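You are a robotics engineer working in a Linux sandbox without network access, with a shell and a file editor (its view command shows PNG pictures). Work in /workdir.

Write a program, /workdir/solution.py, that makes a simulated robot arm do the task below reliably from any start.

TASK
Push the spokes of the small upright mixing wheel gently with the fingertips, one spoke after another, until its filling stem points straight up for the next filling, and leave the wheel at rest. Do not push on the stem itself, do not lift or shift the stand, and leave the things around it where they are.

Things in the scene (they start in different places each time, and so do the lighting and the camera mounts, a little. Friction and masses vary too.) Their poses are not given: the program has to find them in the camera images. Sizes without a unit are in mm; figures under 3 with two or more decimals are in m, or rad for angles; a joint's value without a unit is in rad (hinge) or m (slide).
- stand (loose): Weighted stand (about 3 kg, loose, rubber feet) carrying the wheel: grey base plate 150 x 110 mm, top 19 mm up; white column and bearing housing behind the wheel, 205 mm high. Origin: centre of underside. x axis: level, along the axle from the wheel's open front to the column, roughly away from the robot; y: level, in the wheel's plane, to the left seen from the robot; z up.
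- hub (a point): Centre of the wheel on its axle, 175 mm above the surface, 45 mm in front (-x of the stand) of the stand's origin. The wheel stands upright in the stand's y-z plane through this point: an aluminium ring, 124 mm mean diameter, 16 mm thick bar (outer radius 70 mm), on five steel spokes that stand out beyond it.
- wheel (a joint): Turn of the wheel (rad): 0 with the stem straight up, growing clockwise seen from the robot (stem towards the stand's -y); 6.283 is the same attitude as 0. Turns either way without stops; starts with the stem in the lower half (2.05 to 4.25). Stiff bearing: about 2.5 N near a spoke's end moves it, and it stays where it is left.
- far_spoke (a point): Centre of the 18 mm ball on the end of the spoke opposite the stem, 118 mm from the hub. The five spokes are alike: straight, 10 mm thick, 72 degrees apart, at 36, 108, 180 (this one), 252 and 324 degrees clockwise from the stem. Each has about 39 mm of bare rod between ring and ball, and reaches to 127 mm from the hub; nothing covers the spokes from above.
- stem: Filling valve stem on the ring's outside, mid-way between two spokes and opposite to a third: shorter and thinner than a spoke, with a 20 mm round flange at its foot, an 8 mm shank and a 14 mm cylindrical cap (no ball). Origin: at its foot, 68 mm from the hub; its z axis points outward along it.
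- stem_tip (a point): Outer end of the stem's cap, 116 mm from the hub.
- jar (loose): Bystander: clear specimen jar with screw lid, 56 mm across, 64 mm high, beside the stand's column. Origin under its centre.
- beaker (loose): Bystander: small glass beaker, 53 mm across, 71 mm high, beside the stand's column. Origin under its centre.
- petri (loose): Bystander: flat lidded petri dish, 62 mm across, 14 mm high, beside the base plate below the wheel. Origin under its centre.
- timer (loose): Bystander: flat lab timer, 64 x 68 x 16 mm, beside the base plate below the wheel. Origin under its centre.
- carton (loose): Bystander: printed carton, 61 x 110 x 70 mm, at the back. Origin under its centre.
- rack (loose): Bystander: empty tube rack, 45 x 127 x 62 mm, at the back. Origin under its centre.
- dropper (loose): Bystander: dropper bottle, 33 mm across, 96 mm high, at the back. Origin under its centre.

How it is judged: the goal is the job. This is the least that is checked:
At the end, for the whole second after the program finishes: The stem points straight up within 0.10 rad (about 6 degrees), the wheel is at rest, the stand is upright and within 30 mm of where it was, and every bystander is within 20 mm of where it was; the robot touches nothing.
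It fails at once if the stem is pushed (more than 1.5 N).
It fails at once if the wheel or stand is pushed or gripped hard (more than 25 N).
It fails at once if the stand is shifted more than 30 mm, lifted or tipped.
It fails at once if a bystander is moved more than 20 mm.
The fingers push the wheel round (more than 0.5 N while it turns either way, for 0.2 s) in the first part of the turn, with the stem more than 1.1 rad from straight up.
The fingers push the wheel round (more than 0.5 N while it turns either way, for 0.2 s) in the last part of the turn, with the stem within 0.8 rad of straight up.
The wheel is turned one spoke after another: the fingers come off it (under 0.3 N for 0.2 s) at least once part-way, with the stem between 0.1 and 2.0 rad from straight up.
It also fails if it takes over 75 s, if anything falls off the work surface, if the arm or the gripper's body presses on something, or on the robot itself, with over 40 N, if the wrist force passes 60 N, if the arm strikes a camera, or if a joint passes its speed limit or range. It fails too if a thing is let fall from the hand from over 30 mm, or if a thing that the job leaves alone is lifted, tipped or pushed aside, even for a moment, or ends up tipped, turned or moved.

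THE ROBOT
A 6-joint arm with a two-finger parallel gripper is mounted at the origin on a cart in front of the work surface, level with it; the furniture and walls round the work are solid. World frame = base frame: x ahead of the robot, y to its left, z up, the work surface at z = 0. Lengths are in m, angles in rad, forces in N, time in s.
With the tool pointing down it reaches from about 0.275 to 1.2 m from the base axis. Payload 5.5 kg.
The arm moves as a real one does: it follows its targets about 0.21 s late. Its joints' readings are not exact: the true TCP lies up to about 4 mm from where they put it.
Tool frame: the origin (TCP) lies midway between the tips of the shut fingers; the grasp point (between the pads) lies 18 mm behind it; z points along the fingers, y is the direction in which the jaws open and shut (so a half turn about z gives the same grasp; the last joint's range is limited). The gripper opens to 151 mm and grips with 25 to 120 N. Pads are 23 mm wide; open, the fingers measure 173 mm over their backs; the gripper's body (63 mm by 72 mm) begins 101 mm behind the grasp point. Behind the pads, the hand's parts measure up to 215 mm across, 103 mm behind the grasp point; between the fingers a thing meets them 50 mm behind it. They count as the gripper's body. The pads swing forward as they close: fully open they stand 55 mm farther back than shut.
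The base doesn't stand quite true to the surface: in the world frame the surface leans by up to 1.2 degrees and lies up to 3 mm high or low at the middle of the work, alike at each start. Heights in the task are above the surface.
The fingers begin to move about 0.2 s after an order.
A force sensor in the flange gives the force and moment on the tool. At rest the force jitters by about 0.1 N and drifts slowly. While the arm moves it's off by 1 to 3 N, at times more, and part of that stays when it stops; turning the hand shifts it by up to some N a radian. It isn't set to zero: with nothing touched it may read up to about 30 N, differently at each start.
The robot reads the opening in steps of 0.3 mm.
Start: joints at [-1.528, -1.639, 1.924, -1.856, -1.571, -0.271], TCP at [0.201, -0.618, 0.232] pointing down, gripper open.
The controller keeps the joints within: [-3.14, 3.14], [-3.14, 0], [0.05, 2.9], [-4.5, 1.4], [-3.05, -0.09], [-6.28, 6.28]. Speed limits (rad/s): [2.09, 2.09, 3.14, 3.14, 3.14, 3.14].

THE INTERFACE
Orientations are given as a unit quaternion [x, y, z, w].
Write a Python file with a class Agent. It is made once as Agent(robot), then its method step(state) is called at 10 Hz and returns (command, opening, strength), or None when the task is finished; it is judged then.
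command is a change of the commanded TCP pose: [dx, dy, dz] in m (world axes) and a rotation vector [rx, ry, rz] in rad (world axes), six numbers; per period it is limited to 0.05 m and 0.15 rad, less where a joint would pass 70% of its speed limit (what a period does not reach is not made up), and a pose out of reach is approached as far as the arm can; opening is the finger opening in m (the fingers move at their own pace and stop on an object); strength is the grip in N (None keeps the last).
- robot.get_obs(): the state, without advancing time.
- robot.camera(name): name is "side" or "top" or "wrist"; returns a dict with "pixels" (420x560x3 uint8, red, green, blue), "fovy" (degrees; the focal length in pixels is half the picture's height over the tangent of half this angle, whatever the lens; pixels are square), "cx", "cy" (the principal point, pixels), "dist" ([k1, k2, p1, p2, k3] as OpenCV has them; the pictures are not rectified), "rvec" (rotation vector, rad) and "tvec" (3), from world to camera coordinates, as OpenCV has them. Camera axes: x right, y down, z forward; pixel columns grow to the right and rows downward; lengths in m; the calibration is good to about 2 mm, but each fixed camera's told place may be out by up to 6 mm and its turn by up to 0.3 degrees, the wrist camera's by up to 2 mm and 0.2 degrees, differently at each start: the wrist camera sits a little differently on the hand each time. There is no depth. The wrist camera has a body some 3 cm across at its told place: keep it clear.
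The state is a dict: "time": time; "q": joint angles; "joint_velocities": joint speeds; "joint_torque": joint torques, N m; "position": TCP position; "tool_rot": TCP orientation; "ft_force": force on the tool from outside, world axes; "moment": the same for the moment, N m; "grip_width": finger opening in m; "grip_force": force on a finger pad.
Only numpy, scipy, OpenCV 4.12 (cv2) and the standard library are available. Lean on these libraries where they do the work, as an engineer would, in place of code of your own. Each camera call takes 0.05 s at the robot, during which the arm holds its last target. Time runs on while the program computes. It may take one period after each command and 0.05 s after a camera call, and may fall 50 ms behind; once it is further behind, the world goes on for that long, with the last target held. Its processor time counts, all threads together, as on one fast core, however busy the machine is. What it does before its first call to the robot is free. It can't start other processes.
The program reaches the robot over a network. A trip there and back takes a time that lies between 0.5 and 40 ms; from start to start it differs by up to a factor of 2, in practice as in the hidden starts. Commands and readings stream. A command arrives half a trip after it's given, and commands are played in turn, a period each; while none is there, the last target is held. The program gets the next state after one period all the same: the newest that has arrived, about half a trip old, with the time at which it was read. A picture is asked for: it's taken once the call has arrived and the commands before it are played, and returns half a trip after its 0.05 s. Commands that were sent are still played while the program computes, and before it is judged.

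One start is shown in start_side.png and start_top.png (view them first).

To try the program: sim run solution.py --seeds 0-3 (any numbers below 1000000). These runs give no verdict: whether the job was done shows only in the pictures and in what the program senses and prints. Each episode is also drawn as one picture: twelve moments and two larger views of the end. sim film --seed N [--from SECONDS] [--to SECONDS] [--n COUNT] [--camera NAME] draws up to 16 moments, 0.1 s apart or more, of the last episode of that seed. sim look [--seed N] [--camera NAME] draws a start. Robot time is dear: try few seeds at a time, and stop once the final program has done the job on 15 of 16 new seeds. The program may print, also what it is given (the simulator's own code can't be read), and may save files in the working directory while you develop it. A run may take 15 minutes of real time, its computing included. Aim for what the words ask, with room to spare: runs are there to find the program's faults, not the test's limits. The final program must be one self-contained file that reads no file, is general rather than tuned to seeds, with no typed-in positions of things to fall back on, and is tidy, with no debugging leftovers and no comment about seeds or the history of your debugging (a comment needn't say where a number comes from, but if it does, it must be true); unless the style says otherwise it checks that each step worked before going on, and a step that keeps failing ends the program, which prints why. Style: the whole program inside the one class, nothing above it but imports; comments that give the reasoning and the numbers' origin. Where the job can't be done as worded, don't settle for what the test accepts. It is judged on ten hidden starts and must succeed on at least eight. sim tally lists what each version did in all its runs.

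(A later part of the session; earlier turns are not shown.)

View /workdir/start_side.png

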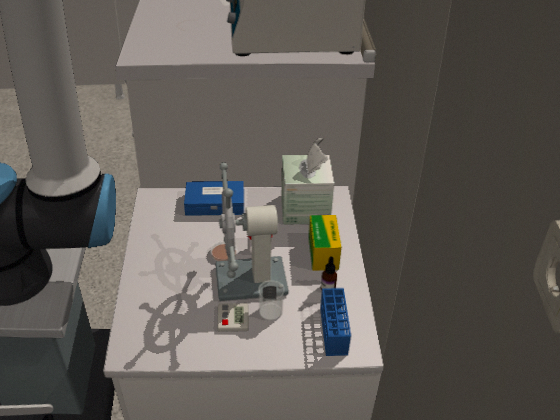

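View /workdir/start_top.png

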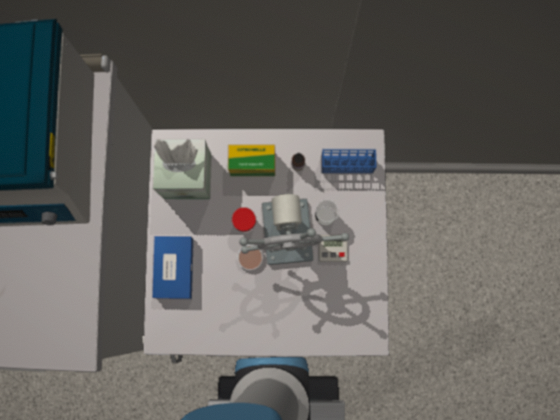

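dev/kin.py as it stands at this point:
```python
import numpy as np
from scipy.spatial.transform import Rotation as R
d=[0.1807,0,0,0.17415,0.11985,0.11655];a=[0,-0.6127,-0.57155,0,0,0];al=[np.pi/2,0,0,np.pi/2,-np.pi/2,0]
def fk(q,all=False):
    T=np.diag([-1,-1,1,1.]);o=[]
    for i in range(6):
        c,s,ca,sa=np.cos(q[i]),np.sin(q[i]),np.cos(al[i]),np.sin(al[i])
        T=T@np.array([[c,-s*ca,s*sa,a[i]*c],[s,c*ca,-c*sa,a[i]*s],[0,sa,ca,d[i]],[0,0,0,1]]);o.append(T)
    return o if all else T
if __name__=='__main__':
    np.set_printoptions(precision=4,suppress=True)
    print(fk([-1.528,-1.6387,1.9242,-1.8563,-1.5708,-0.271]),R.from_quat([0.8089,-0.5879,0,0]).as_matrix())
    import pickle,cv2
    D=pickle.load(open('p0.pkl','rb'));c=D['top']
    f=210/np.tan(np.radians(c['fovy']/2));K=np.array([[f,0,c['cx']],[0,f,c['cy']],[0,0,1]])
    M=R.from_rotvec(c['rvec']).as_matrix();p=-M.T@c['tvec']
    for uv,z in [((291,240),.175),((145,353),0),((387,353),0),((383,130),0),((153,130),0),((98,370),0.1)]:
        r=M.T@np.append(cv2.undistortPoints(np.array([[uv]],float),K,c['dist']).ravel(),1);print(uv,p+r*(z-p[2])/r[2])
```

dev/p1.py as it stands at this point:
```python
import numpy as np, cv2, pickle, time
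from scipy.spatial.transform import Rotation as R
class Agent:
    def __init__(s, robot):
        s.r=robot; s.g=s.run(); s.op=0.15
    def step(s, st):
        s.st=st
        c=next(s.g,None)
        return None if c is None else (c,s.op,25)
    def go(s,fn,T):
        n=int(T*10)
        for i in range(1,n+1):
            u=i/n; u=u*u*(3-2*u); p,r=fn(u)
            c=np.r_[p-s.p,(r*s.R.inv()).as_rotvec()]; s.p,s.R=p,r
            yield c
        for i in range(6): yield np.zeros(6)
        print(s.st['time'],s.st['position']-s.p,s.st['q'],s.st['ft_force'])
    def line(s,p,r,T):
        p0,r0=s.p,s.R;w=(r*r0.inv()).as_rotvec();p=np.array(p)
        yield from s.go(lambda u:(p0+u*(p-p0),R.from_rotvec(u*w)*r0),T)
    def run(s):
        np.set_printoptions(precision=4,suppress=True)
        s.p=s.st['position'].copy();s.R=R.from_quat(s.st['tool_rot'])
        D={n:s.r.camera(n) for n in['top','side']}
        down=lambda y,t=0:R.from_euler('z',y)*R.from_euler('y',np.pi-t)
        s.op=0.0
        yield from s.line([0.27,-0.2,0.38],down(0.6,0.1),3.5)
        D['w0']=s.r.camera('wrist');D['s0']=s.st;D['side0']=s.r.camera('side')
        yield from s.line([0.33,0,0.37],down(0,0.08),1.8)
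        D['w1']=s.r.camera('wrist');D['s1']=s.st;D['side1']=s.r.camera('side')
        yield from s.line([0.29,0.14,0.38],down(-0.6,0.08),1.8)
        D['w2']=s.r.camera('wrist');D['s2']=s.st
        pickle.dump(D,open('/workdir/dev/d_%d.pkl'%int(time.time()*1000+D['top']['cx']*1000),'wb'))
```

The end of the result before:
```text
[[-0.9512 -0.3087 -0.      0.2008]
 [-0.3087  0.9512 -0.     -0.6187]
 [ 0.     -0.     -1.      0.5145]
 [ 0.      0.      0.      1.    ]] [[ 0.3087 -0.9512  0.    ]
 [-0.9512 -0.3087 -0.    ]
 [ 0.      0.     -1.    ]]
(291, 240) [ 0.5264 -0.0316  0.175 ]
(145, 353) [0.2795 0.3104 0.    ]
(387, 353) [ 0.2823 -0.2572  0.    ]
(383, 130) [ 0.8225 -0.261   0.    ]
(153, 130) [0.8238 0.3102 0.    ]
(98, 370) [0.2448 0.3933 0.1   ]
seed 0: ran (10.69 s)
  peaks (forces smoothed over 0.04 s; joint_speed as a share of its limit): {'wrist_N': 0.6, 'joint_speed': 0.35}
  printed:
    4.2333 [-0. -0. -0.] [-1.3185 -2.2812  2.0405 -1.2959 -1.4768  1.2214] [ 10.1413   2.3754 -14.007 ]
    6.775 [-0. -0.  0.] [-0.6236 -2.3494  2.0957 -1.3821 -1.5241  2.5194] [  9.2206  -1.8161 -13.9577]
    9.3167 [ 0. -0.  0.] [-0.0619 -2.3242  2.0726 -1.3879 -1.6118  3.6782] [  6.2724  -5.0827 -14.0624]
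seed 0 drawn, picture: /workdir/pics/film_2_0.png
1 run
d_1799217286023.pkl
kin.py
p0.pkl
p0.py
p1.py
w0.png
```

```bash
cd /workdir/dev; mv d_1*.pkl s0.pkl; python3 -c "
import pickle,cv2,numpy as np
D=pickle.load(open('s0.pkl','rb'))
g=lambda k:D[k]['pixels'][...,::-1]
cv2.imwrite('v.png',np.vstack([np.hstack([g('w0'),g('w1'),g('w2')]),np.hstack([g('top'),g('side0'),g('side1')])]))"
```

View /workdir/dev/v.png

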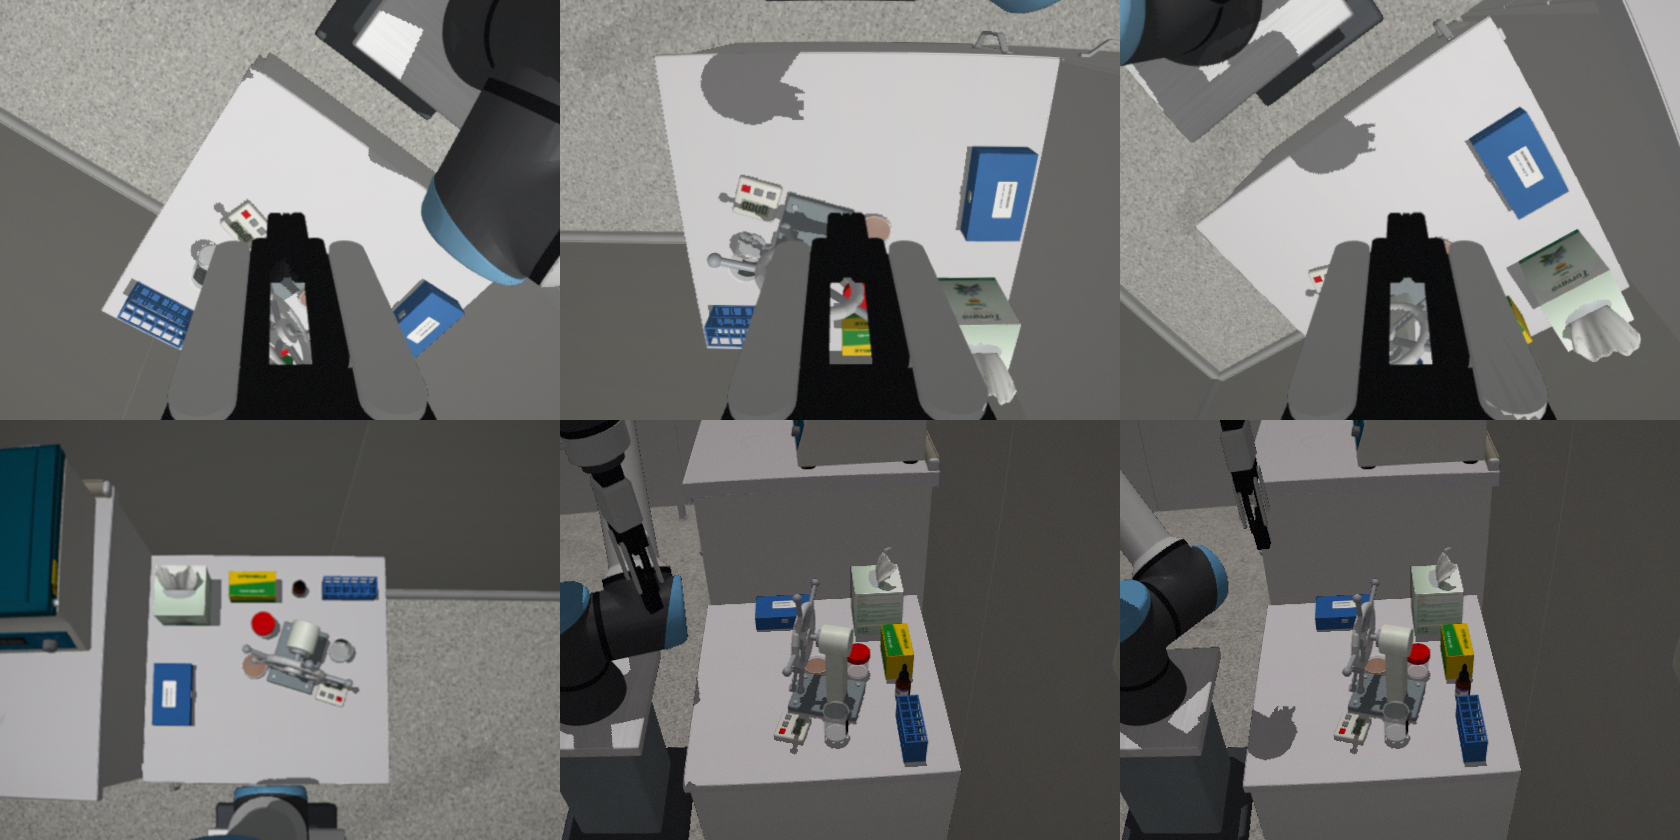

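```bash
cd /workdir/dev; cat > k2.py <<'E'
from kin import *
import pickle,cv2
from scipy.optimize import least_squares
np.set_printoptions(precision=3,suppress=True,linewidth=200)
D=pickle.load(open('p0.pkl','rb'))
def ray(c,uv):
    f=210/np.tan(np.radians(c['fovy']/2));K=np.array([[f,0,c['cx']],[0,f,c['cy']],[0,0,1]])
    M=R.from_rotvec(c['rvec']).as_matrix();p=-M.T@c['tvec']
    return p,M.T@np.append(cv2.undistortPoints(np.array([[uv]],float),K,c['dist']).ravel(),1)
D=pickle.load(open('s0.pkl','rb'))
for a_,b_ in [((99,378),(123,63)),((144,360),(147,186)),((84,216),(240,45))]:
    p,r=ray(D['top'],a_);q,s=ray(D['side0'],b_);t=np.linalg.lstsq(np.c_[r,-s],q-p,rcond=None)[0];print(p+t[0]*r,q+t[1]*s)
def tcp(q):
    T=fk(q);return T[:3,3]+0.2825*T[:3,2],R.from_matrix(T[:3,:3])*R.from_euler('z',-np.pi/2)
print(tcp([-1.528,-1.6387,1.9242,-1.8563,-1.5708,-0.271])[1].as_quat())
for hx,hy,yaw in [(.53,0,0),(.48,.05,-.35),(.48,-.05,.35),(.48,.05,.35),(.48,-.05,-.35)]:
  q=np.array([-0.6236,-2.3494,2.0957,-1.3821,-1.5241,2.5194]);print(hx,hy,yaw)
  for roll,ax,rad in[(.6,-.04,.18),(.7,0,.1),(0,0,.165),(0,0,.1),(-.7,0,.1),(-.6,-.04,.18)]:
    S=R.from_euler('z',yaw)*R.from_euler('x',roll);p=np.array([hx,hy,.175])+S.apply([ax,0,rad]);r=S*R.from_euler('y',np.pi-.5)
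    o=least_squares(lambda q:np.r_[tcp(q)[0]-p,(tcp(q)[1]*r.inv()).as_rotvec()*.3],q);q=o.x
    F=fk(q,True);print(roll,q,round(o.cost,6),'w1',F[2][:3,3],'w2',F[3][:3,3],'w3',F[4][:3,3])
E
python3 k2.py
```

```text
[0.252 0.313 0.359] [0.245 0.312 0.359]
[0.263 0.311 0.006] [0.253 0.309 0.007]
[0.543 0.347 0.376] [0.516 0.345 0.371]
[-0.809  0.588  0.    -0.   ]
0.53 0 0
0.6 [-1.211 -2.071  2.177 -1.29  -0.898  1.952] 0.0 w1 [ 0.097 -0.257  0.658] w2 [ 0.26  -0.195  0.658] w3 [ 0.299 -0.299  0.613]
0.7 [-1.109 -1.979  2.292 -1.472 -0.822  2.054] 0.0 w1 [ 0.134 -0.269  0.567] w2 [ 0.29  -0.192  0.567] w3 [ 0.339 -0.29   0.519]
0 [-0.54  -2.26   2.285 -2.034 -1.322  2.657] 0.0 w1 [ 0.156 -0.094  0.639] w2 [0.246 0.056 0.639] w3 [0.339 0.    0.69 ]
0 [-0.54  -2.247  2.395 -2.157 -1.322  2.657] 0.0 w1 [ 0.156 -0.094  0.574] w2 [0.246 0.056 0.574] w3 [0.339 0.    0.625]
-0.7 [ 0.307 -1.89   2.422 -2.506 -2.324  3.101] 0.0 w1 [0.286 0.091 0.472] w2 [0.234 0.257 0.472] w3 [0.339 0.29  0.519]
-0.6 [ 0.362 -2.039  2.317 -2.21  -2.257  3.216] 0.0 w1 [0.255 0.097 0.57 ] w2 [0.194 0.26  0.57 ] w3 [0.299 0.299 0.613]
0.48 0.05 -0.35
0.6 [-1.669 -2.585  2.298 -0.823 -0.942  1.828] 0.0 w1 [-0.003 -0.028  0.666] w2 [ 0.171 -0.045  0.666] w3 [ 0.16  -0.152  0.613]
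0.7 [-1.415 -2.516  2.475 -1.157 -0.805  2.11 ] 0.0 w1 [ 0.012 -0.074  0.563] w2 [ 0.184 -0.047  0.563] w3 [ 0.201 -0.157  0.519]
0 [-0.204 -2.296  2.307 -2.077 -1.64   3.27 ] 0.0 w1 [ 0.162 -0.034  0.633] w2 [0.197 0.137 0.633] w3 [0.3   0.116 0.69 ]
0 [-0.204 -2.285  2.417 -2.199 -1.64   3.27 ] 0.0 w1 [ 0.162 -0.034  0.568] w2 [0.197 0.137 0.568] w3 [0.3   0.116 0.625]
-0.7 [ 0.453 -1.739  2.197 -1.919 -2.4    3.806] 0.0 w1 [0.369 0.179 0.532] w2 [0.293 0.336 0.532] w3 [0.4   0.388 0.519]
-0.6 [ 0.521 -1.817  2.084 -1.741 -2.327  3.894] 0.0 w1 [0.349 0.2   0.624] w2 [0.262 0.351 0.624] w3 [0.365 0.411 0.613]
0.48 -0.05 0.35
0.6 [-1.166 -1.805  1.979 -1.171 -1.04   1.623] 0.0 w1 [ 0.166 -0.387  0.678] w2 [ 0.326 -0.318  0.678] w3 [ 0.365 -0.411  0.613]
0.7 [-1.088 -1.743  2.089 -1.279 -0.989  1.692] 0.0 w1 [ 0.201 -0.383  0.591] w2 [ 0.355 -0.303  0.591] w3 [ 0.4   -0.388  0.519]
0 [-0.939 -2.321  2.245 -1.645 -1.092  1.889] 0.0 w1 [ 0.09  -0.123  0.672] w2 [ 0.23  -0.02   0.672] w3 [ 0.3   -0.116  0.69 ]
0 [-0.939 -2.324  2.36  -1.757 -1.092  1.889] 0.0 w1 [ 0.09  -0.123  0.607] w2 [ 0.23  -0.02   0.607] w3 [ 0.3   -0.116  0.625]
-0.7 [-0.089 -2.384  2.681 -2.656 -1.884  2.385] 0.0 w1 [ 0.101 -0.009  0.434] w2 [0.117 0.164 0.434] w3 [0.201 0.157 0.519]
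-0.6 [-0.15  -2.596  2.538 -2.25  -1.777  2.404] 0.0 w1 [ 0.046 -0.007  0.532] w2 [0.072 0.165 0.532] w3 [0.16  0.152 0.613]
0.48 0.05 0.35
0.6 [-1.076 -1.943  2.081 -1.182 -0.993  1.713] 0.0 w1 [ 0.163 -0.302  0.673] w2 [ 0.316 -0.219  0.673] w3 [ 0.365 -0.311  0.613]
0.7 [-0.986 -1.872  2.194 -1.315 -0.93   1.795] 0.0 w1 [ 0.199 -0.301  0.585] w2 [ 0.344 -0.204  0.585] w3 [ 0.4   -0.288  0.519]
0 [-0.67  -2.371  2.284 -1.763 -1.15   2.182] 0.0 w1 [ 0.102 -0.081  0.657] w2 [0.21  0.056 0.657] w3 [ 0.3   -0.016  0.69 ]
0 [-0.67  -2.375  2.399 -1.873 -1.15   2.182] 0.0 w1 [ 0.102 -0.081  0.592] w2 [0.21  0.056 0.592] w3 [ 0.3   -0.016  0.625]
-0.7 [ 0.344 -2.159  2.594 -2.63  -2.168  2.752] 0.0 w1 [0.168 0.06  0.449] w2 [0.109 0.224 0.449] w3 [0.201 0.257 0.519]
-0.6 [ 0.382 -2.338  2.467 -2.269 -2.107  2.855] 0.0 w1 [0.131 0.053 0.548] w2 [0.066 0.214 0.548] w3 [0.16  0.252 0.613]
0.48 -0.05 -0.35
0.6 [-1.628 -2.362  2.272 -1.046 -0.925  1.874] 0.0 w1 [-0.008 -0.133  0.663] w2 [ 0.166 -0.143  0.663] w3 [ 0.16  -0.252  0.613]
0.7 [-1.471 -2.283  2.417 -1.284 -0.826  2.04 ] 0.0 w1 [ 0.017 -0.165  0.568] w2 [ 0.19  -0.148  0.568] w3 [ 0.201 -0.257  0.519]
0 [-0.566 -2.353  2.321 -2.029 -1.468  2.952] 0.0 w1 [ 0.118 -0.075  0.634] w2 [0.211 0.072 0.634] w3 [0.3   0.016 0.69 ]
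0 [-0.566 -2.349  2.434 -2.146 -1.468  2.952] 0.0 w1 [ 0.118 -0.075  0.569] w2 [0.211 0.072 0.569] w3 [0.3   0.016 0.625]
-0.7 [ 0.263 -1.845  2.323 -2.148 -2.401  3.525] 0.0 w1 [0.33  0.089 0.507] w2 [0.285 0.257 0.507] w3 [0.4   0.288 0.519]
-0.6 [ 0.333 -1.946  2.208 -1.914 -2.328  3.634] 0.0 w1 [0.309 0.107 0.603] w2 [0.252 0.272 0.603] w3 [0.365 0.311 0.613]
```

```bash
cd /workdir/dev; python3 - <<'E'
s=open('p1.py').read()
i=s.index("        yield from s.line([0.27");j=s.index("        pickle.dump")
s=s[:i]+'''        for k,(y,T) in enumerate([(0.45,3.5),(0,1.2),(-0.4,1.2)]):
            yield from s.line(np.array([.53,-.01,.355])+R.from_euler('z',y).apply([-.035,0,0]),down(y,0.52),T)
            D['w%d'%k]=s.r.camera('wrist');D['s%d'%k]=s.st
'''+s[j:].replace("int(time.time()*1000+D['top']['cx']*1000)","int(abs(D['s0']['ft_force'][0])*1e4)")
open('p1.py','w').write(s)
E
cd ..; sim run dev/p1.py --seeds 1-5; cd dev; python3 -c "
import pickle,cv2,numpy as np,glob
o=[]
for f in sorted(glob.glob('d_*.pkl')):
  D=pickle.load(open(f,'rb'));print(f)
  g=lambda k:D[k]['pixels'][...,::-1]
  o.append(np.hstack([g('top')[110:370,130:400],g('w0')[:260,100:460],g('w1')[:260,100:460],g('w2')[:260,100:460]]))
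cv2.imwrite('v.png',np.vstack(o))"
```

View /workdir/dev/v.png

```text
seed 1: ran (9.33 s)
  peaks (forces smoothed over 0.04 s; joint_speed as a share of its limit): {'wrist_N': 0.55, 'joint_speed': 0.28}
  printed:
    4.225 [-0. -0. -0.] [-0.8759 -2.2777  2.2106 -1.6415 -1.0678  1.8511] [-6.0999 -8.3149 -6.7524]
    6.0917 [0. 0. 0.] [-0.6609 -2.3681  2.2923 -1.9194 -1.2607  2.5477] [-7.3315 -6.2926 -6.4467]
    7.9583 [-0.  0. -0.] [-0.3132 -2.2832  2.2875 -2.0935 -1.6138  3.2168] [-7.2807 -4.1225 -6.4245]
seed 2: ran (9.34 s)
  peaks (forces smoothed over 0.04 s; joint_speed as a share of its limit): {'wrist_N': 0.55, 'joint_speed': 0.28}
  printed:
    4.225 [-0. -0. -0.] [-0.8759 -2.2777  2.2105 -1.6415 -1.0678  1.8511] [ -2.4355  -4.5131 -12.91  ]
    6.1 [-0.  0. -0.] [-0.661  -2.3681  2.2923 -1.9194 -1.2607  2.5477] [ -3.2023  -3.989  -12.7993]
    7.9667 [-0. -0.  0.] [-0.3132 -2.2832  2.2875 -2.0934 -1.6138  3.2167] [ -3.7165  -3.5047 -13.2296]
seed 3: ran (9.38 s)
  peaks (forces smoothed over 0.04 s; joint_speed as a share of its limit): {'wrist_N': 0.55, 'joint_speed': 0.28}
  printed:
    4.2417 [-0. -0. -0.] [-0.8759 -2.2777  2.2106 -1.6415 -1.0678  1.8511] [ 3.9955 -1.922   0.4288]
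    6.1167 [-0.  0. -0.] [-0.661  -2.3681  2.2923 -1.9194 -1.2607  2.5477] [ 3.8426 -2.6564  0.4322]
    7.9917 [-0.  0. -0.] [-0.3133 -2.2832  2.2875 -2.0934 -1.6137  3.2167] [ 3.2472 -2.7794  0.3837]
seed 4: ran (9.33 s)
  peaks (forces smoothed over 0.04 s; joint_speed as a share of its limit): {'wrist_N': 0.55, 'joint_speed': 0.28}
  printed:
    4.225 [-0. -0.  0.] [-0.8759 -2.2777  2.2105 -1.6415 -1.0678  1.8511] [-10.2256   3.0951  -3.7378]
    6.0917 [0. 0. 0.] [-0.661  -2.3681  2.2923 -1.9194 -1.2607  2.5477] [-8.8752  4.2585 -3.9475]
    7.9583 [-0. -0.  0.] [-0.3132 -2.2832  2.2875 -2.0934 -1.6138  3.2167] [-7.7514  4.7662 -4.2657]
seed 5: ran (9.34 s)
  peaks (forces smoothed over 0.04 s; joint_speed as a share of its limit): {'wrist_N': 0.55, 'joint_speed': 0.28}
  printed:
    4.225 [-0. -0. -0.] [-0.8759 -2.2777  2.2106 -1.6415 -1.0678  1.8511] [  2.2619 -13.6923  -1.2401]
    6.1 [0. 0. 0.] [-0.661  -2.3681  2.2923 -1.9194 -1.2607  2.5477] [  2.7085 -13.2378  -1.3103]
    7.9667 [-0.  0. -0.] [-0.3132 -2.2832  2.2875 -2.0935 -1.6138  3.2168] [  2.5787 -13.0361  -1.6761]
seed 1 drawn, picture: /workdir/pics/film_7_1.png
seed 2 drawn, picture: /workdir/pics/film_7_2.png
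seed 3 drawn, picture: /workdir/pics/film_7_3.png
seed 4 drawn, picture: /workdir/pics/film_7_4.png
seed 5 drawn, picture: /workdir/pics/film_7_5.png
5 run
d_102255.pkl
d_22619.pkl
d_24355.pkl
d_39954.pkl
d_60999.pkl
```

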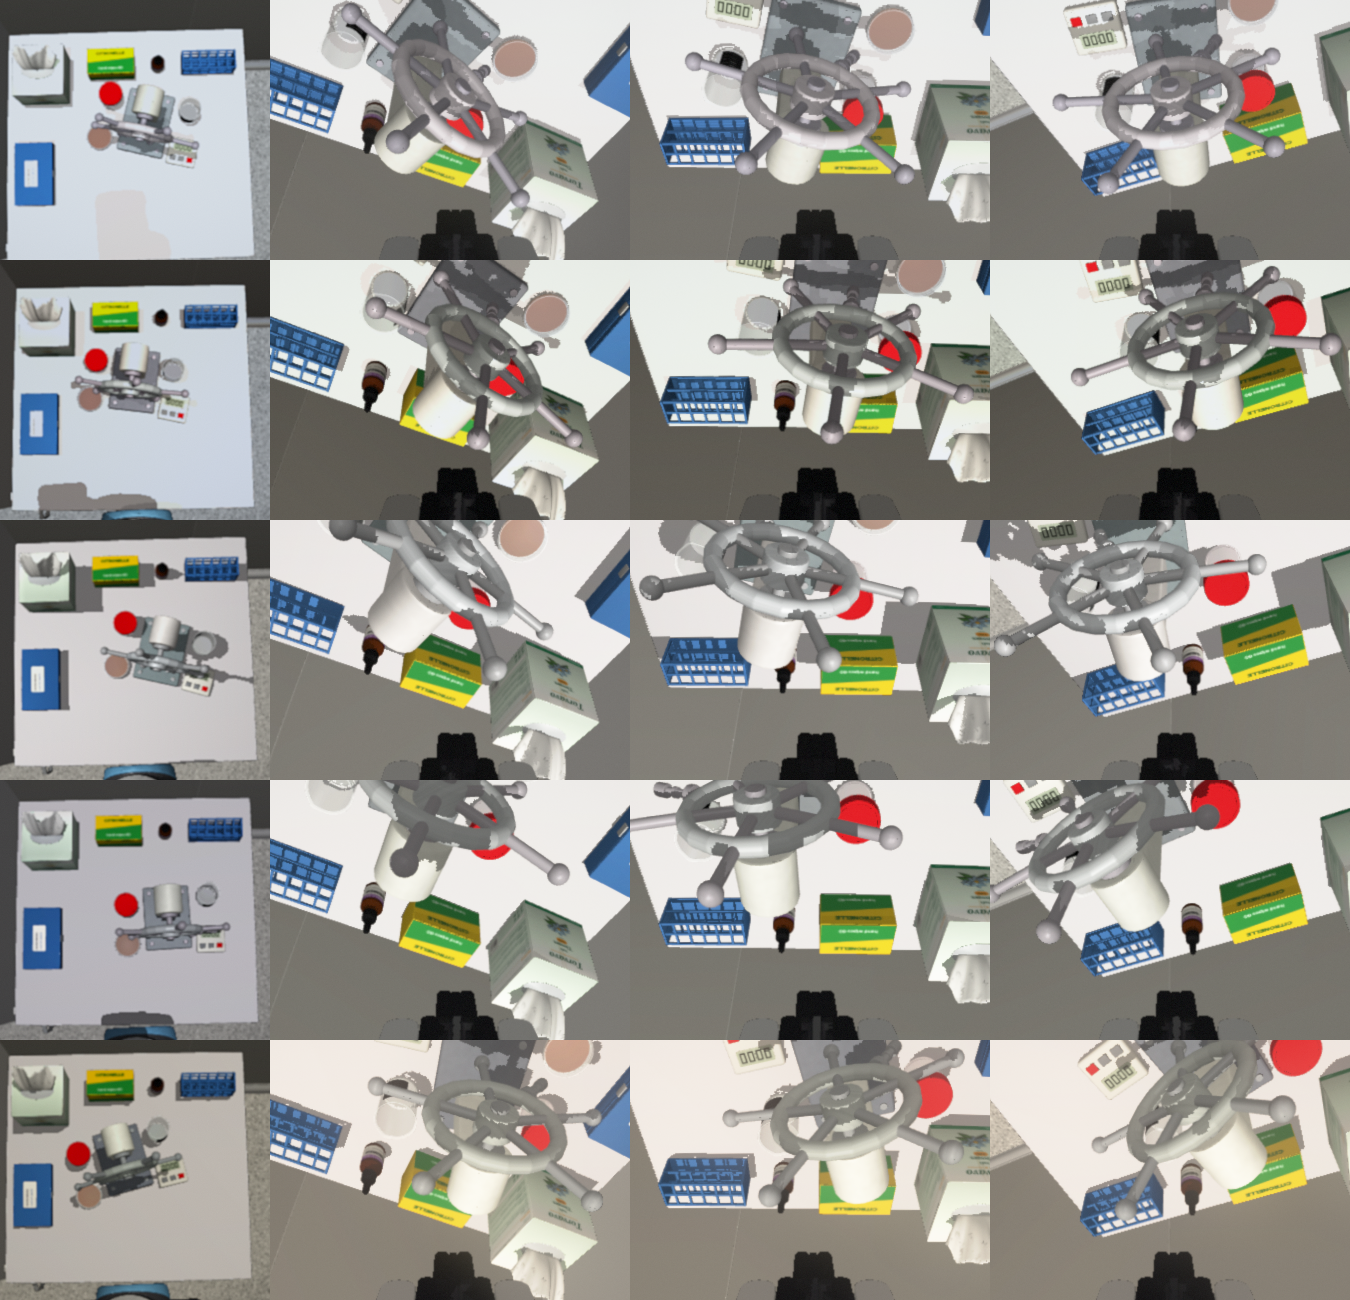

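```bash
cd /workdir/dev; mv d_102255.pkl s4.pkl; mv d_22619.pkl s5.pkl; mv d_24355.pkl s2.pkl; mv d_39954.pkl s3.pkl; mv d_60999.pkl s1.pkl
cat > vis.py <<'E'
import numpy as np, cv2, pickle, time
from scipy.spatial.transform import Rotation
from scipy.optimize import differential_evolution, minimize
PITCH=2*np.pi/5
def view(shot):
    img=shot['pixels'];f=img.shape[0]/2/np.tan(np.radians(shot['fovy'])/2)
    K=np.array([[f,0,shot['cx']],[0,f,shot['cy']],[0,0,1]])
    img=cv2.undistort(img,K,np.asarray(shot['dist'],float))
    g=cv2.GaussianBlur(np.sqrt(img.astype(np.float32)/255),(0,0),0.6)
    gx=cv2.Scharr(g,-1,1,0,scale=1/32);gy=cv2.Scharr(g,-1,0,1,scale=1/32)
    xx,xy,yy=(gx*gx).mean(2),(gx*gy).mean(2),(gy*gy).mean(2)
    m=np.sqrt(xx+yy)+1e-6
    e=np.dstack([xx-yy,2*xy])/(m*(cv2.GaussianBlur(m,(0,0),1.5)+0.006))[...,None]
    M=Rotation.from_rotvec(np.ravel(shot['rvec'])).as_matrix()
    return dict(img=img,K=K,M=M,t=np.ravel(shot['tvec']),sharp=cv2.GaussianBlur(e,(0,0),0.6),soft=cv2.GaussianBlur(e,(0,0),1.6))
def bar(a,b,r,n):
    a,b=np.array(a,float),np.array(b,float);u=(np.arange(n)+.5)/n
    o=np.c_[a+u[:,None]*(b-a),np.tile((b-a)/np.linalg.norm(b-a),(n,1)),np.full(n,r)]
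    return o if r==0 else np.vstack([o,o*[1,1,1,1,1,1,-1]])
def radial(a): return np.array([0,-np.sin(a),np.cos(a)])
def ring(n):
    return np.array([[*(.062*radial(a)),*radial(a+np.pi/2),r] for a in np.arange(n)*2*np.pi/n for r in(.008,-.008)])
def spokes():
    o=[]
    for a in (np.arange(5)+.5)*PITCH:
        d=radial(a);o+= [bar(.074*d,.108*d,.005,5),bar(.025*d,.05*d,.005,2)]
        o+=[np.array([[*(.118*d),*(np.cos(b)*d+np.sin(b)*radial(a+np.pi/2)),r] for b in(0,.6,-.6,np.pi/2) for r in(.009,-.009)])]
    return np.vstack(o)
def stem(): return np.vstack([bar([0,0,.08],[0,0,.1],.004,6),bar([0,0,.104],[0,0,.116],.007,4)])
def stand():
    c=np.array([[-.03,-.055,-.156],[.12,-.055,-.156],[.12,.055,-.156],[-.03,.055,-.156]])
    return np.vstack([bar(c[i],c[(i+1)%4],0,7) for i in range(4)]+[bar([.035,0,0],[.09,0,0],.03,5),ring(12)])
def outline(v,model,poses):
    poses=np.atleast_2d(poses)
    A=(v['M']@Rotation.from_euler('ZX',poses[:,3:5]).as_matrix()).astype(np.float32)
    model=model.astype(np.float32);A=A.transpose(1,0,2)
    x,y,z=A@model[:,:3].T+(v['M']@poses[:,:3].T+v['t'][:,None])[...,None].astype(np.float32)
    tx,ty,tz=A@model[:,3:6].T
    x,y=x/z,y/z
    nx,ny=ty-y*tz,x*tz-tx
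    l=np.hypot(nx,ny)+1e-9;nx,ny=nx/l,ny/l
    r=model[:,6]/z;K=v['K'].astype(np.float32)
    return K[0,0]*(x+r*nx)+K[0,2],K[0,0]*(y+r*ny)+K[1,2],nx,ny
def score(views,model,poses,field):
    poses=np.atleast_2d(poses);out=np.zeros(len(poses))
    for v in views:
        for i in range(0,len(poses),500):
            u,w,nx,ny=outline(v,model,poses[i:i+500])
            e=cv2.remap(v[field],u,w,cv2.INTER_LINEAR)
            out[i:i+500]+=(e[...,0]*(nx*nx-ny*ny)+e[...,1]*2*nx*ny).mean(1)
    return out/len(views)
def grid(*ax): return np.stack(np.meshgrid(*ax,indexing='ij'),-1).reshape(-1,len(ax))
def polish(views,model,p,span):
    span=np.array(span)
    o=differential_evolution(lambda u:-score(views,model,p+u.T*span,'sharp'),[(-1,1)]*5,vectorized=True,updating='deferred',popsize=8,maxiter=35,tol=0,polish=False,rng=0)
    return p+o.x*span,-o.fun
def draw(v,model,p,box=None,s=3):
    u,w,_,_=outline(v,model,p);im=cv2.resize(v['img'][...,::-1],None,fx=s,fy=s,interpolation=cv2.INTER_CUBIC)
    for a,b in zip(u[0],w[0]):cv2.circle(im,(int((a+.5)*s),int((b+.5)*s)),1,(255,0,255),-1)
    cx,cy=int(u.mean()*s),int(w.mean()*s);h=box*s//2
    im=cv2.copyMakeBorder(im,600,600,600,600,0);return im[cy+600-h:cy+600+h,cx+600-h:cx+600+h]
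if __name__=='__main__':
    np.set_printoptions(precision=4,suppress=True,linewidth=200)
    o=[];o2=[]
    for k in range(6):
        D=pickle.load(open(f's{k}.pkl','rb'));t=time.process_time()
        V=[view(D[n]) for n in('top','side')]
        G=grid(np.arange(.33,.75,.007),np.arange(-.22,.22,.007),[.175],np.arange(-.6,.61,.1),[0])
        s=score(V,stand(),G,'soft');b=G[s.argmax()]
        far=np.linalg.norm(G[:,:2]-b[:2],axis=1)>.025
        p,q=polish(V,stand(),b,[.01,.01,.004,.1,0])
        print(k,b,s.max(),s[far].max(),p,q,time.process_time()-t)
        o.append(np.vstack([draw(v,stand(),p,150,2) for v in V]))
        if k==0: continue
        W=[view(D[n]) for n in('w0','w1','w2')];t=time.process_time()
        wheel=np.vstack([ring(24),spokes()])
        d=np.arange(-.016,.017,.004)
        G=p+grid(d,d,[0],[-.06,0,.06],np.arange(0,PITCH,.05))
        s=score(W[::2],wheel,G,'soft');b=G[s.argmax()]
        p,q=polish(W[::2],wheel,b,[.006,.006,.008,.06,.06])
        H=p+np.outer(np.arange(5)*PITCH,[0,0,0,0,1]);ss=score(W[::2],stem(),H,'sharp')
        print('   ',b,s.max(),p,q,ss,H[ss.argmax(),4],time.process_time()-t)
        p=H[ss.argmax()]
        for w in W:print('      ',*polish([w],wheel,p,[.004,.004,.004,.04,.06]),score([w],stem(),H,'sharp'))
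        o2.append(np.vstack([draw(v,np.vstack([wheel,stem()]),p,200,2) for v in W]))
    cv2.imwrite('v.png',np.hstack(o));cv2.imwrite('v2.png',np.hstack(o2))
E
OMP_NUM_THREADS=1 python3 vis.py
```

View /workdir/dev/v.png

View /workdir/dev/v2.png

```text
0 [ 0.505 -0.038  0.175 -0.3    0.   ] 0.3559238314628601 0.25398193299770355 [ 0.5089 -0.0348  0.1739 -0.3178  0.    ] 0.5012331753969193 0.842333856
1 [0.498 0.018 0.175 0.2   0.   ] 0.30529460310935974 0.2394976168870926 [0.4987 0.0118 0.1777 0.233  0.    ] 0.4746406823396683 0.7163734780000002
    [0.4947 0.0158 0.1777 0.293  1.2   ] 0.35020285844802856 [0.4957 0.0175 0.1727 0.2718 1.2016] 0.6527121961116791 [ 0.0455 -0.0929  0.3807 -0.0213 -0.148 ] 3.714864377924478 0.22862387400000017
       [0.4962 0.0181 0.1716 0.269  3.712 ] 0.7018237709999084 [ 0.0005 -0.0505  0.7614  0.0398 -0.0246]
       [0.4978 0.0178 0.1693 0.2656 3.7132] 0.7391972541809082 [ 0.071  -0.0276  0.5011 -0.1169  0.0715]
       [0.4971 0.0168 0.17   0.2693 3.7125] 0.5837380886077881 [ 0.0905 -0.1353  0.     -0.0825 -0.2714]
2 [ 0.484 -0.031  0.175 -0.3    0.   ] 0.3240763396024704 0.22465261816978455 [ 0.4818 -0.0356  0.1781 -0.2464  0.    ] 0.4648420214653015 0.5607288240000003
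    [ 0.4738 -0.0356  0.1781 -0.2464  0.3   ] 0.3550574481487274 [ 0.4759 -0.0349  0.1732 -0.2405  0.3149] 0.5061559826135635 [-0.1656  0.0045  0.0914  0.0928  0.0974] 5.341401497848814 0.17566212400000047
       [ 0.4769 -0.0342  0.1694 -0.2401  5.3407] 0.48005542159080505 [-0.2497  0.      0.     -0.0075  0.0962]
       [ 0.4766 -0.0355  0.1712 -0.2439  5.3389] 0.5913295745849609 [ 0.1624 -0.123   0.      0.0399 -0.1023]
       [ 0.4781 -0.036   0.1705 -0.2466  5.3417] 0.7116629481315613 [-0.0815  0.0091  0.1828  0.1931  0.0986]
3 [ 0.463 -0.059  0.175 -0.     0.   ] 0.42197568714618683 0.30141131579875946 [ 0.4659 -0.0592  0.171   0.0621  0.    ] 0.6945546269416809 0.5466689999999996
    [ 0.4619 -0.0592  0.171   0.0621  0.8   ] 0.24372079223394394 [ 0.4598 -0.0569  0.1705  0.0452  0.8069] 0.47883185744285583 [ 0.1042  0.3259  0.0073  0.0058 -0.0621] 2.0635741815181716 0.1936517879999995
       [ 0.4586 -0.0573  0.1715  0.0403  2.0631] 0.41833457350730896 [ 0.0901  0.      0.      0.006  -0.0303]
       [ 0.4603 -0.0567  0.1695  0.0482  2.0689] 0.5587809681892395 [-0.1203  0.442   0.      0.22    0.0359]
       [ 0.4604 -0.0575  0.1698  0.0403  2.0608] 0.5904868245124817 [ 0.1183  0.6518  0.0145  0.0056 -0.094 ]
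4 [ 0.526 -0.01   0.175 -0.2    0.   ] 0.3278653174638748 0.2391541451215744 [ 0.5285 -0.0088  0.171  -0.2494  0.    ] 0.5291199535131454 0.5076078119999998
    [ 0.5285 -0.0128  0.171  -0.2494  1.1   ] 0.40671306848526 [ 0.5302 -0.0108  0.1703 -0.2498  1.0981] 0.6393095552921295 [-0.0262  0.0009  0.553  -0.2186 -0.0754] 3.611368813910821 0.18371324599999994
       [ 0.5312 -0.0098  0.1674 -0.2509  3.6123] 0.6557196974754333 [ 0.038  -0.173   0.2678 -0.2956 -0.273 ]
       [ 0.5305 -0.0109  0.1691 -0.259   3.6038] 0.7317070364952087 [ 0.2462  0.1513  0.57   -0.3964 -0.2206]
       [ 0.5318 -0.0113  0.1687 -0.2533  3.6089] 0.7110912203788757 [-0.0904  0.1748  0.8381 -0.1416  0.1222]
5 [ 0.519  0.025  0.175 -0.1    0.   ] 0.4003365784883499 0.22842662036418915 [ 0.5177  0.0224  0.1772 -0.1242  0.    ] 0.6010398268699646 0.6359882059999995
    [ 0.5137  0.0184  0.1772 -0.1242  0.8   ] 0.39575809240341187 [ 0.5177  0.0204  0.17   -0.1329  0.7714] 0.650446355342865 [ 0.0537 -0.1034  0.0589  0.1503 -0.1709] 4.541350890359988 0.30589934500000027
       [ 0.5162  0.02    0.1689 -0.1282  4.5465] 0.6732518076896667 [-0.1842  0.0167 -0.1822  0.2917 -0.1029]
       [ 0.5176  0.0204  0.1685 -0.1311  4.5433] 0.779647171497345 [-0.0401 -0.1474 -0.0269  0.154   0.049 ]
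       [ 0.5191  0.0203  0.1684 -0.1327  4.5422] 0.8374345302581787 [ 0.2916 -0.2235  0.3001  0.0089 -0.2388]
```

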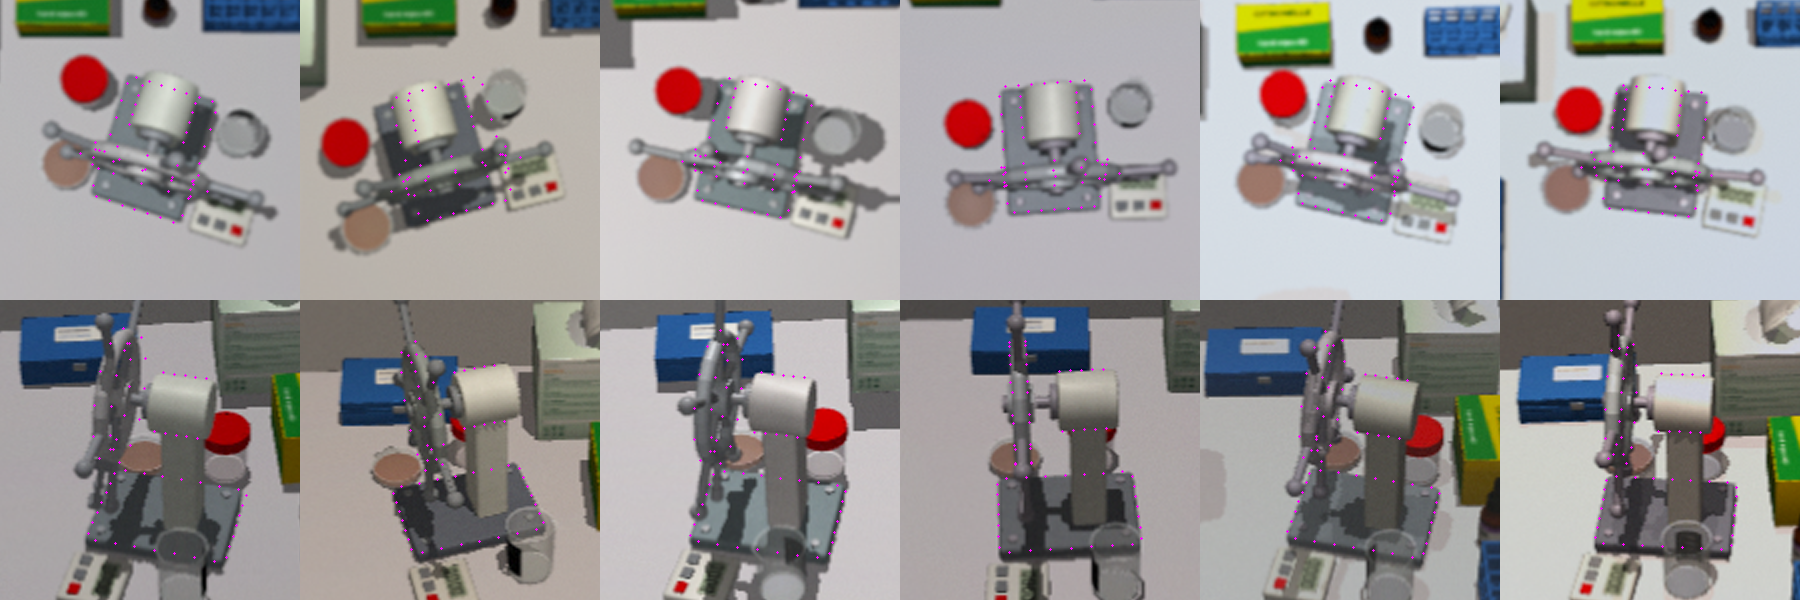

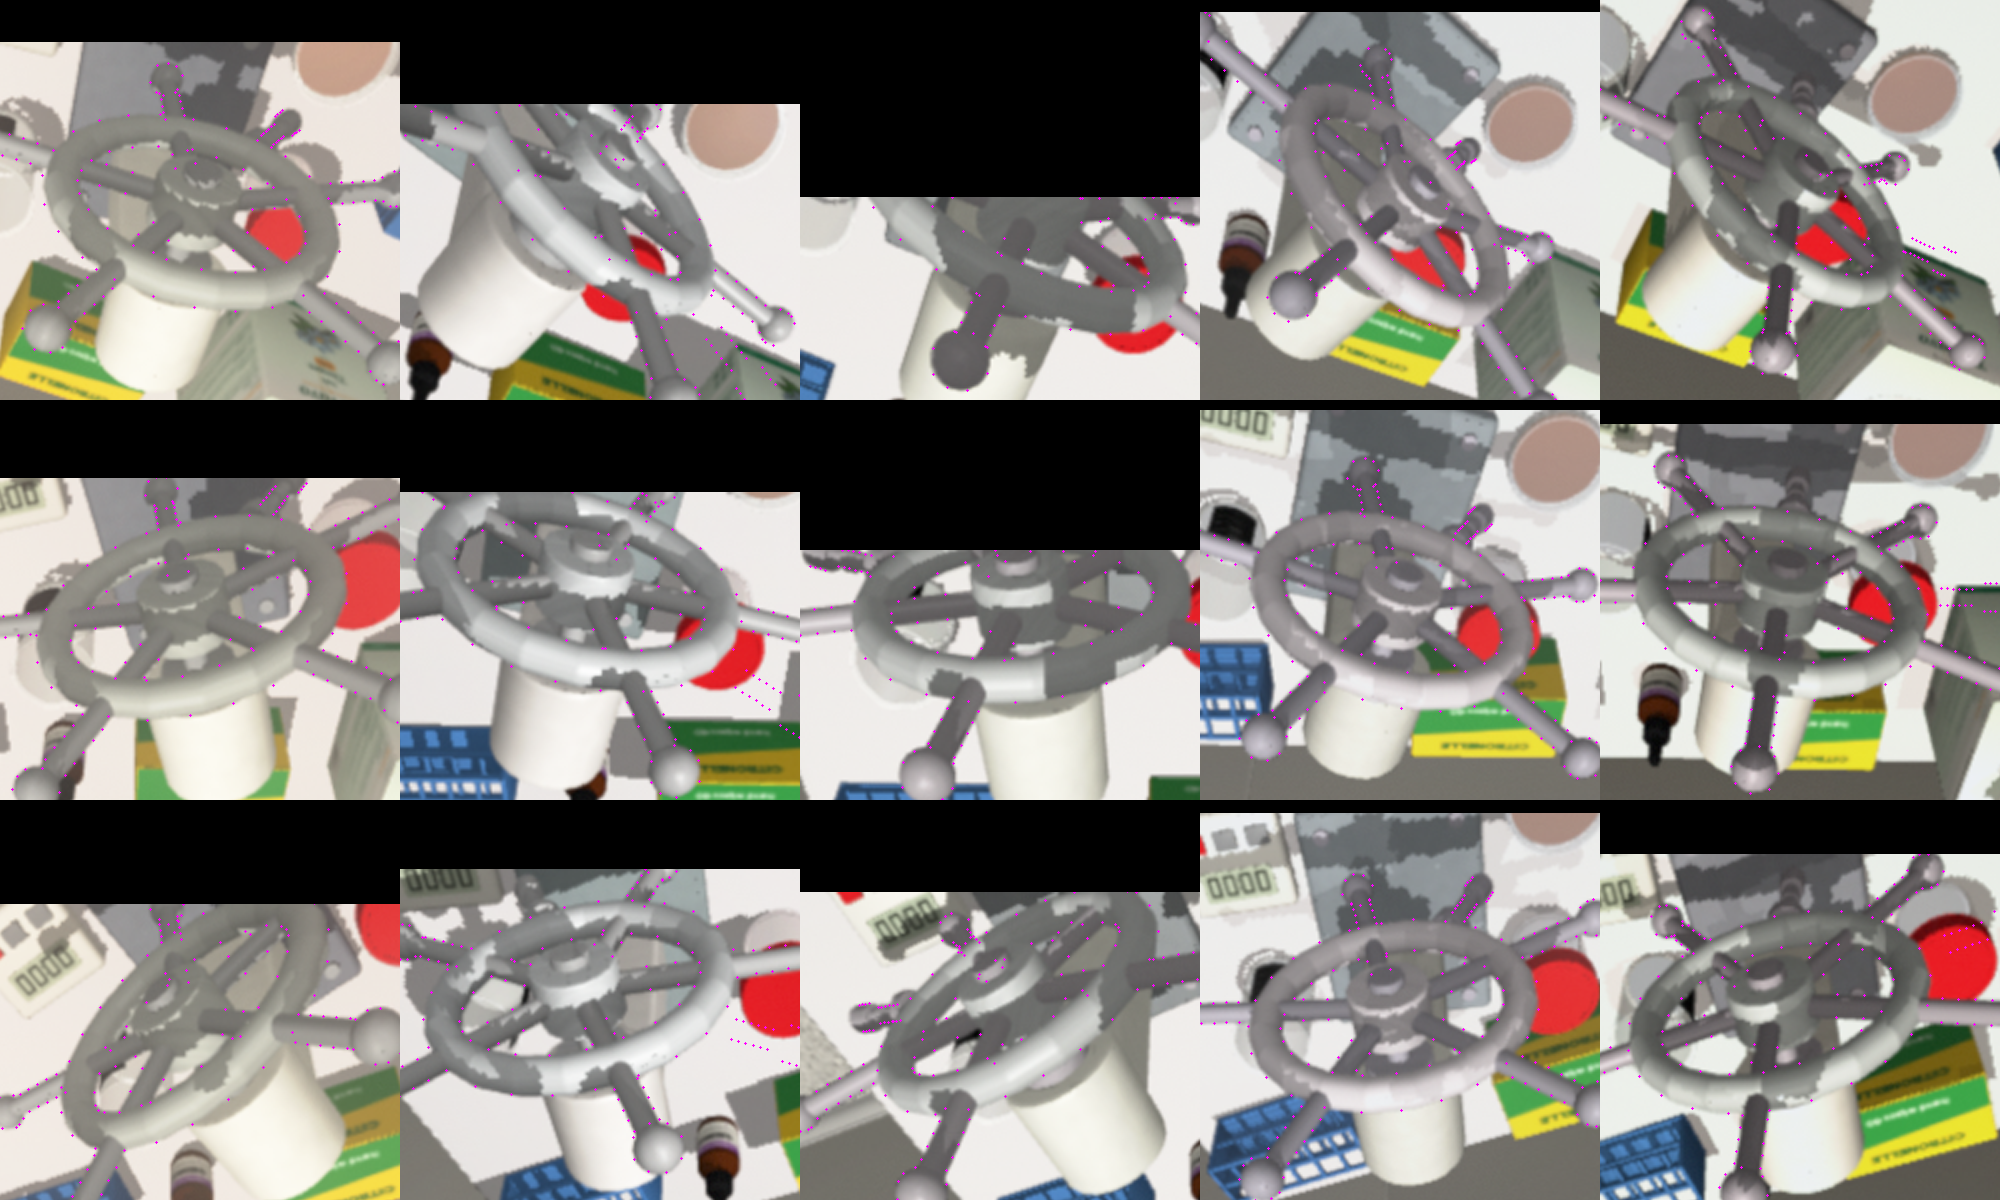

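```bash
cd /workdir/dev; cat > z.py <<'E'
from vis import *
o=[]
for k,p in [(3,[0.4603,-0.0567,0.1695,0.0482,2.0689]),(4,[0.5302,-0.0108,0.1703,-0.2498,3.611]),(1,[0.4957,0.0175,0.1727,0.2718,3.714]),(5,[0.5177,0.0204,0.17,-0.1329,3.285])]:
    D=pickle.load(open(f's{k}.pkl','rb'))
    o.append(np.vstack([draw(view(D[n]),stem(),np.array(p),50,8) for n in('w0','w1','w2')]))
cv2.imwrite('v.png',np.hstack(o))
E
python3 z.py
```

View /workdir/dev/v.png

```text
Traceback (most recent call last):
  File "/workdir/dev/z.py", line 6, in <module>
    cv2.imwrite('v.png',np.hstack(o))
                        ~~~~~~~~~^^^
ValueError: all the input array dimensions except for the concatenation axis must match exactly, but along dimension 0, the array at index 0 has size 800 and the array at index 1 has size 1200
```

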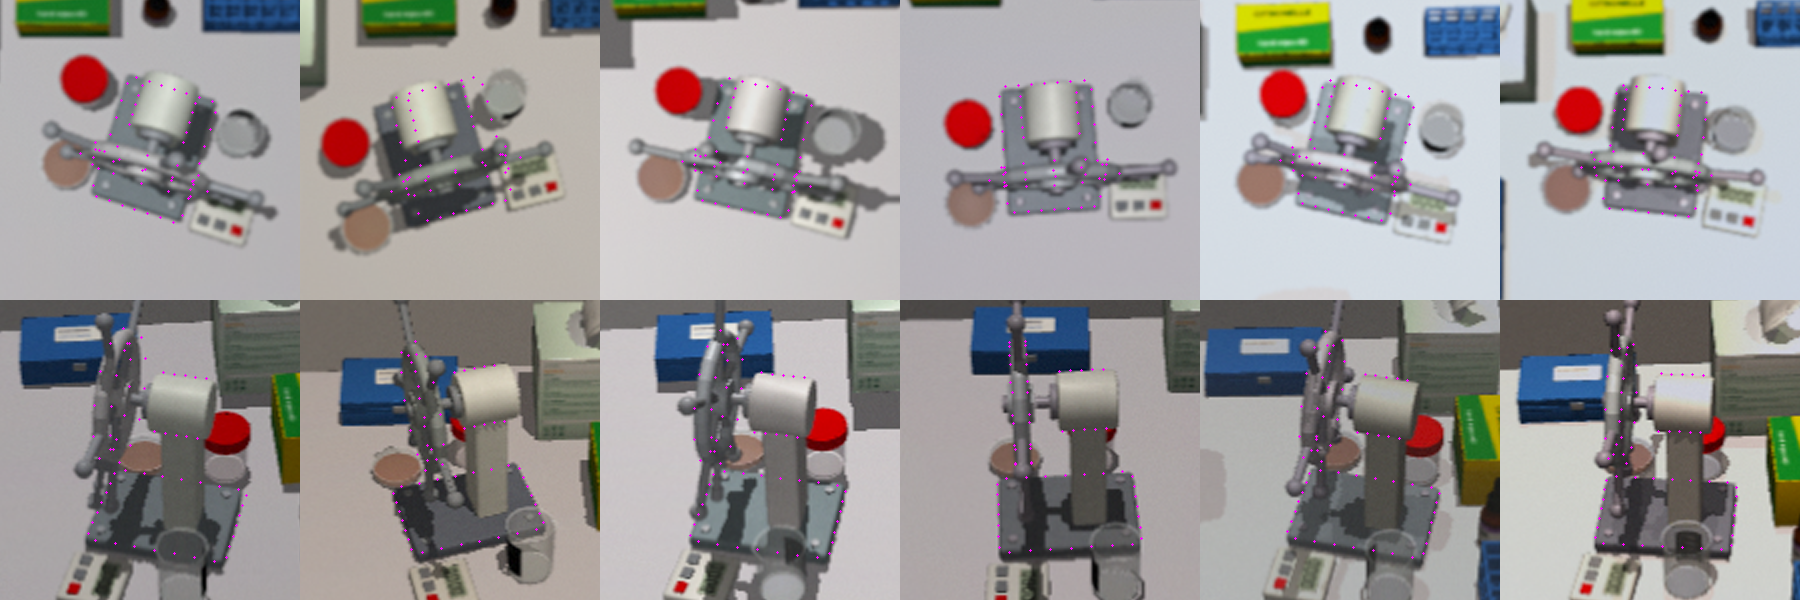

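```bash
cd /workdir/dev; sed -i 's/600/1500/g' vis.py; python3 z.py
```

View /workdir/dev/v.png

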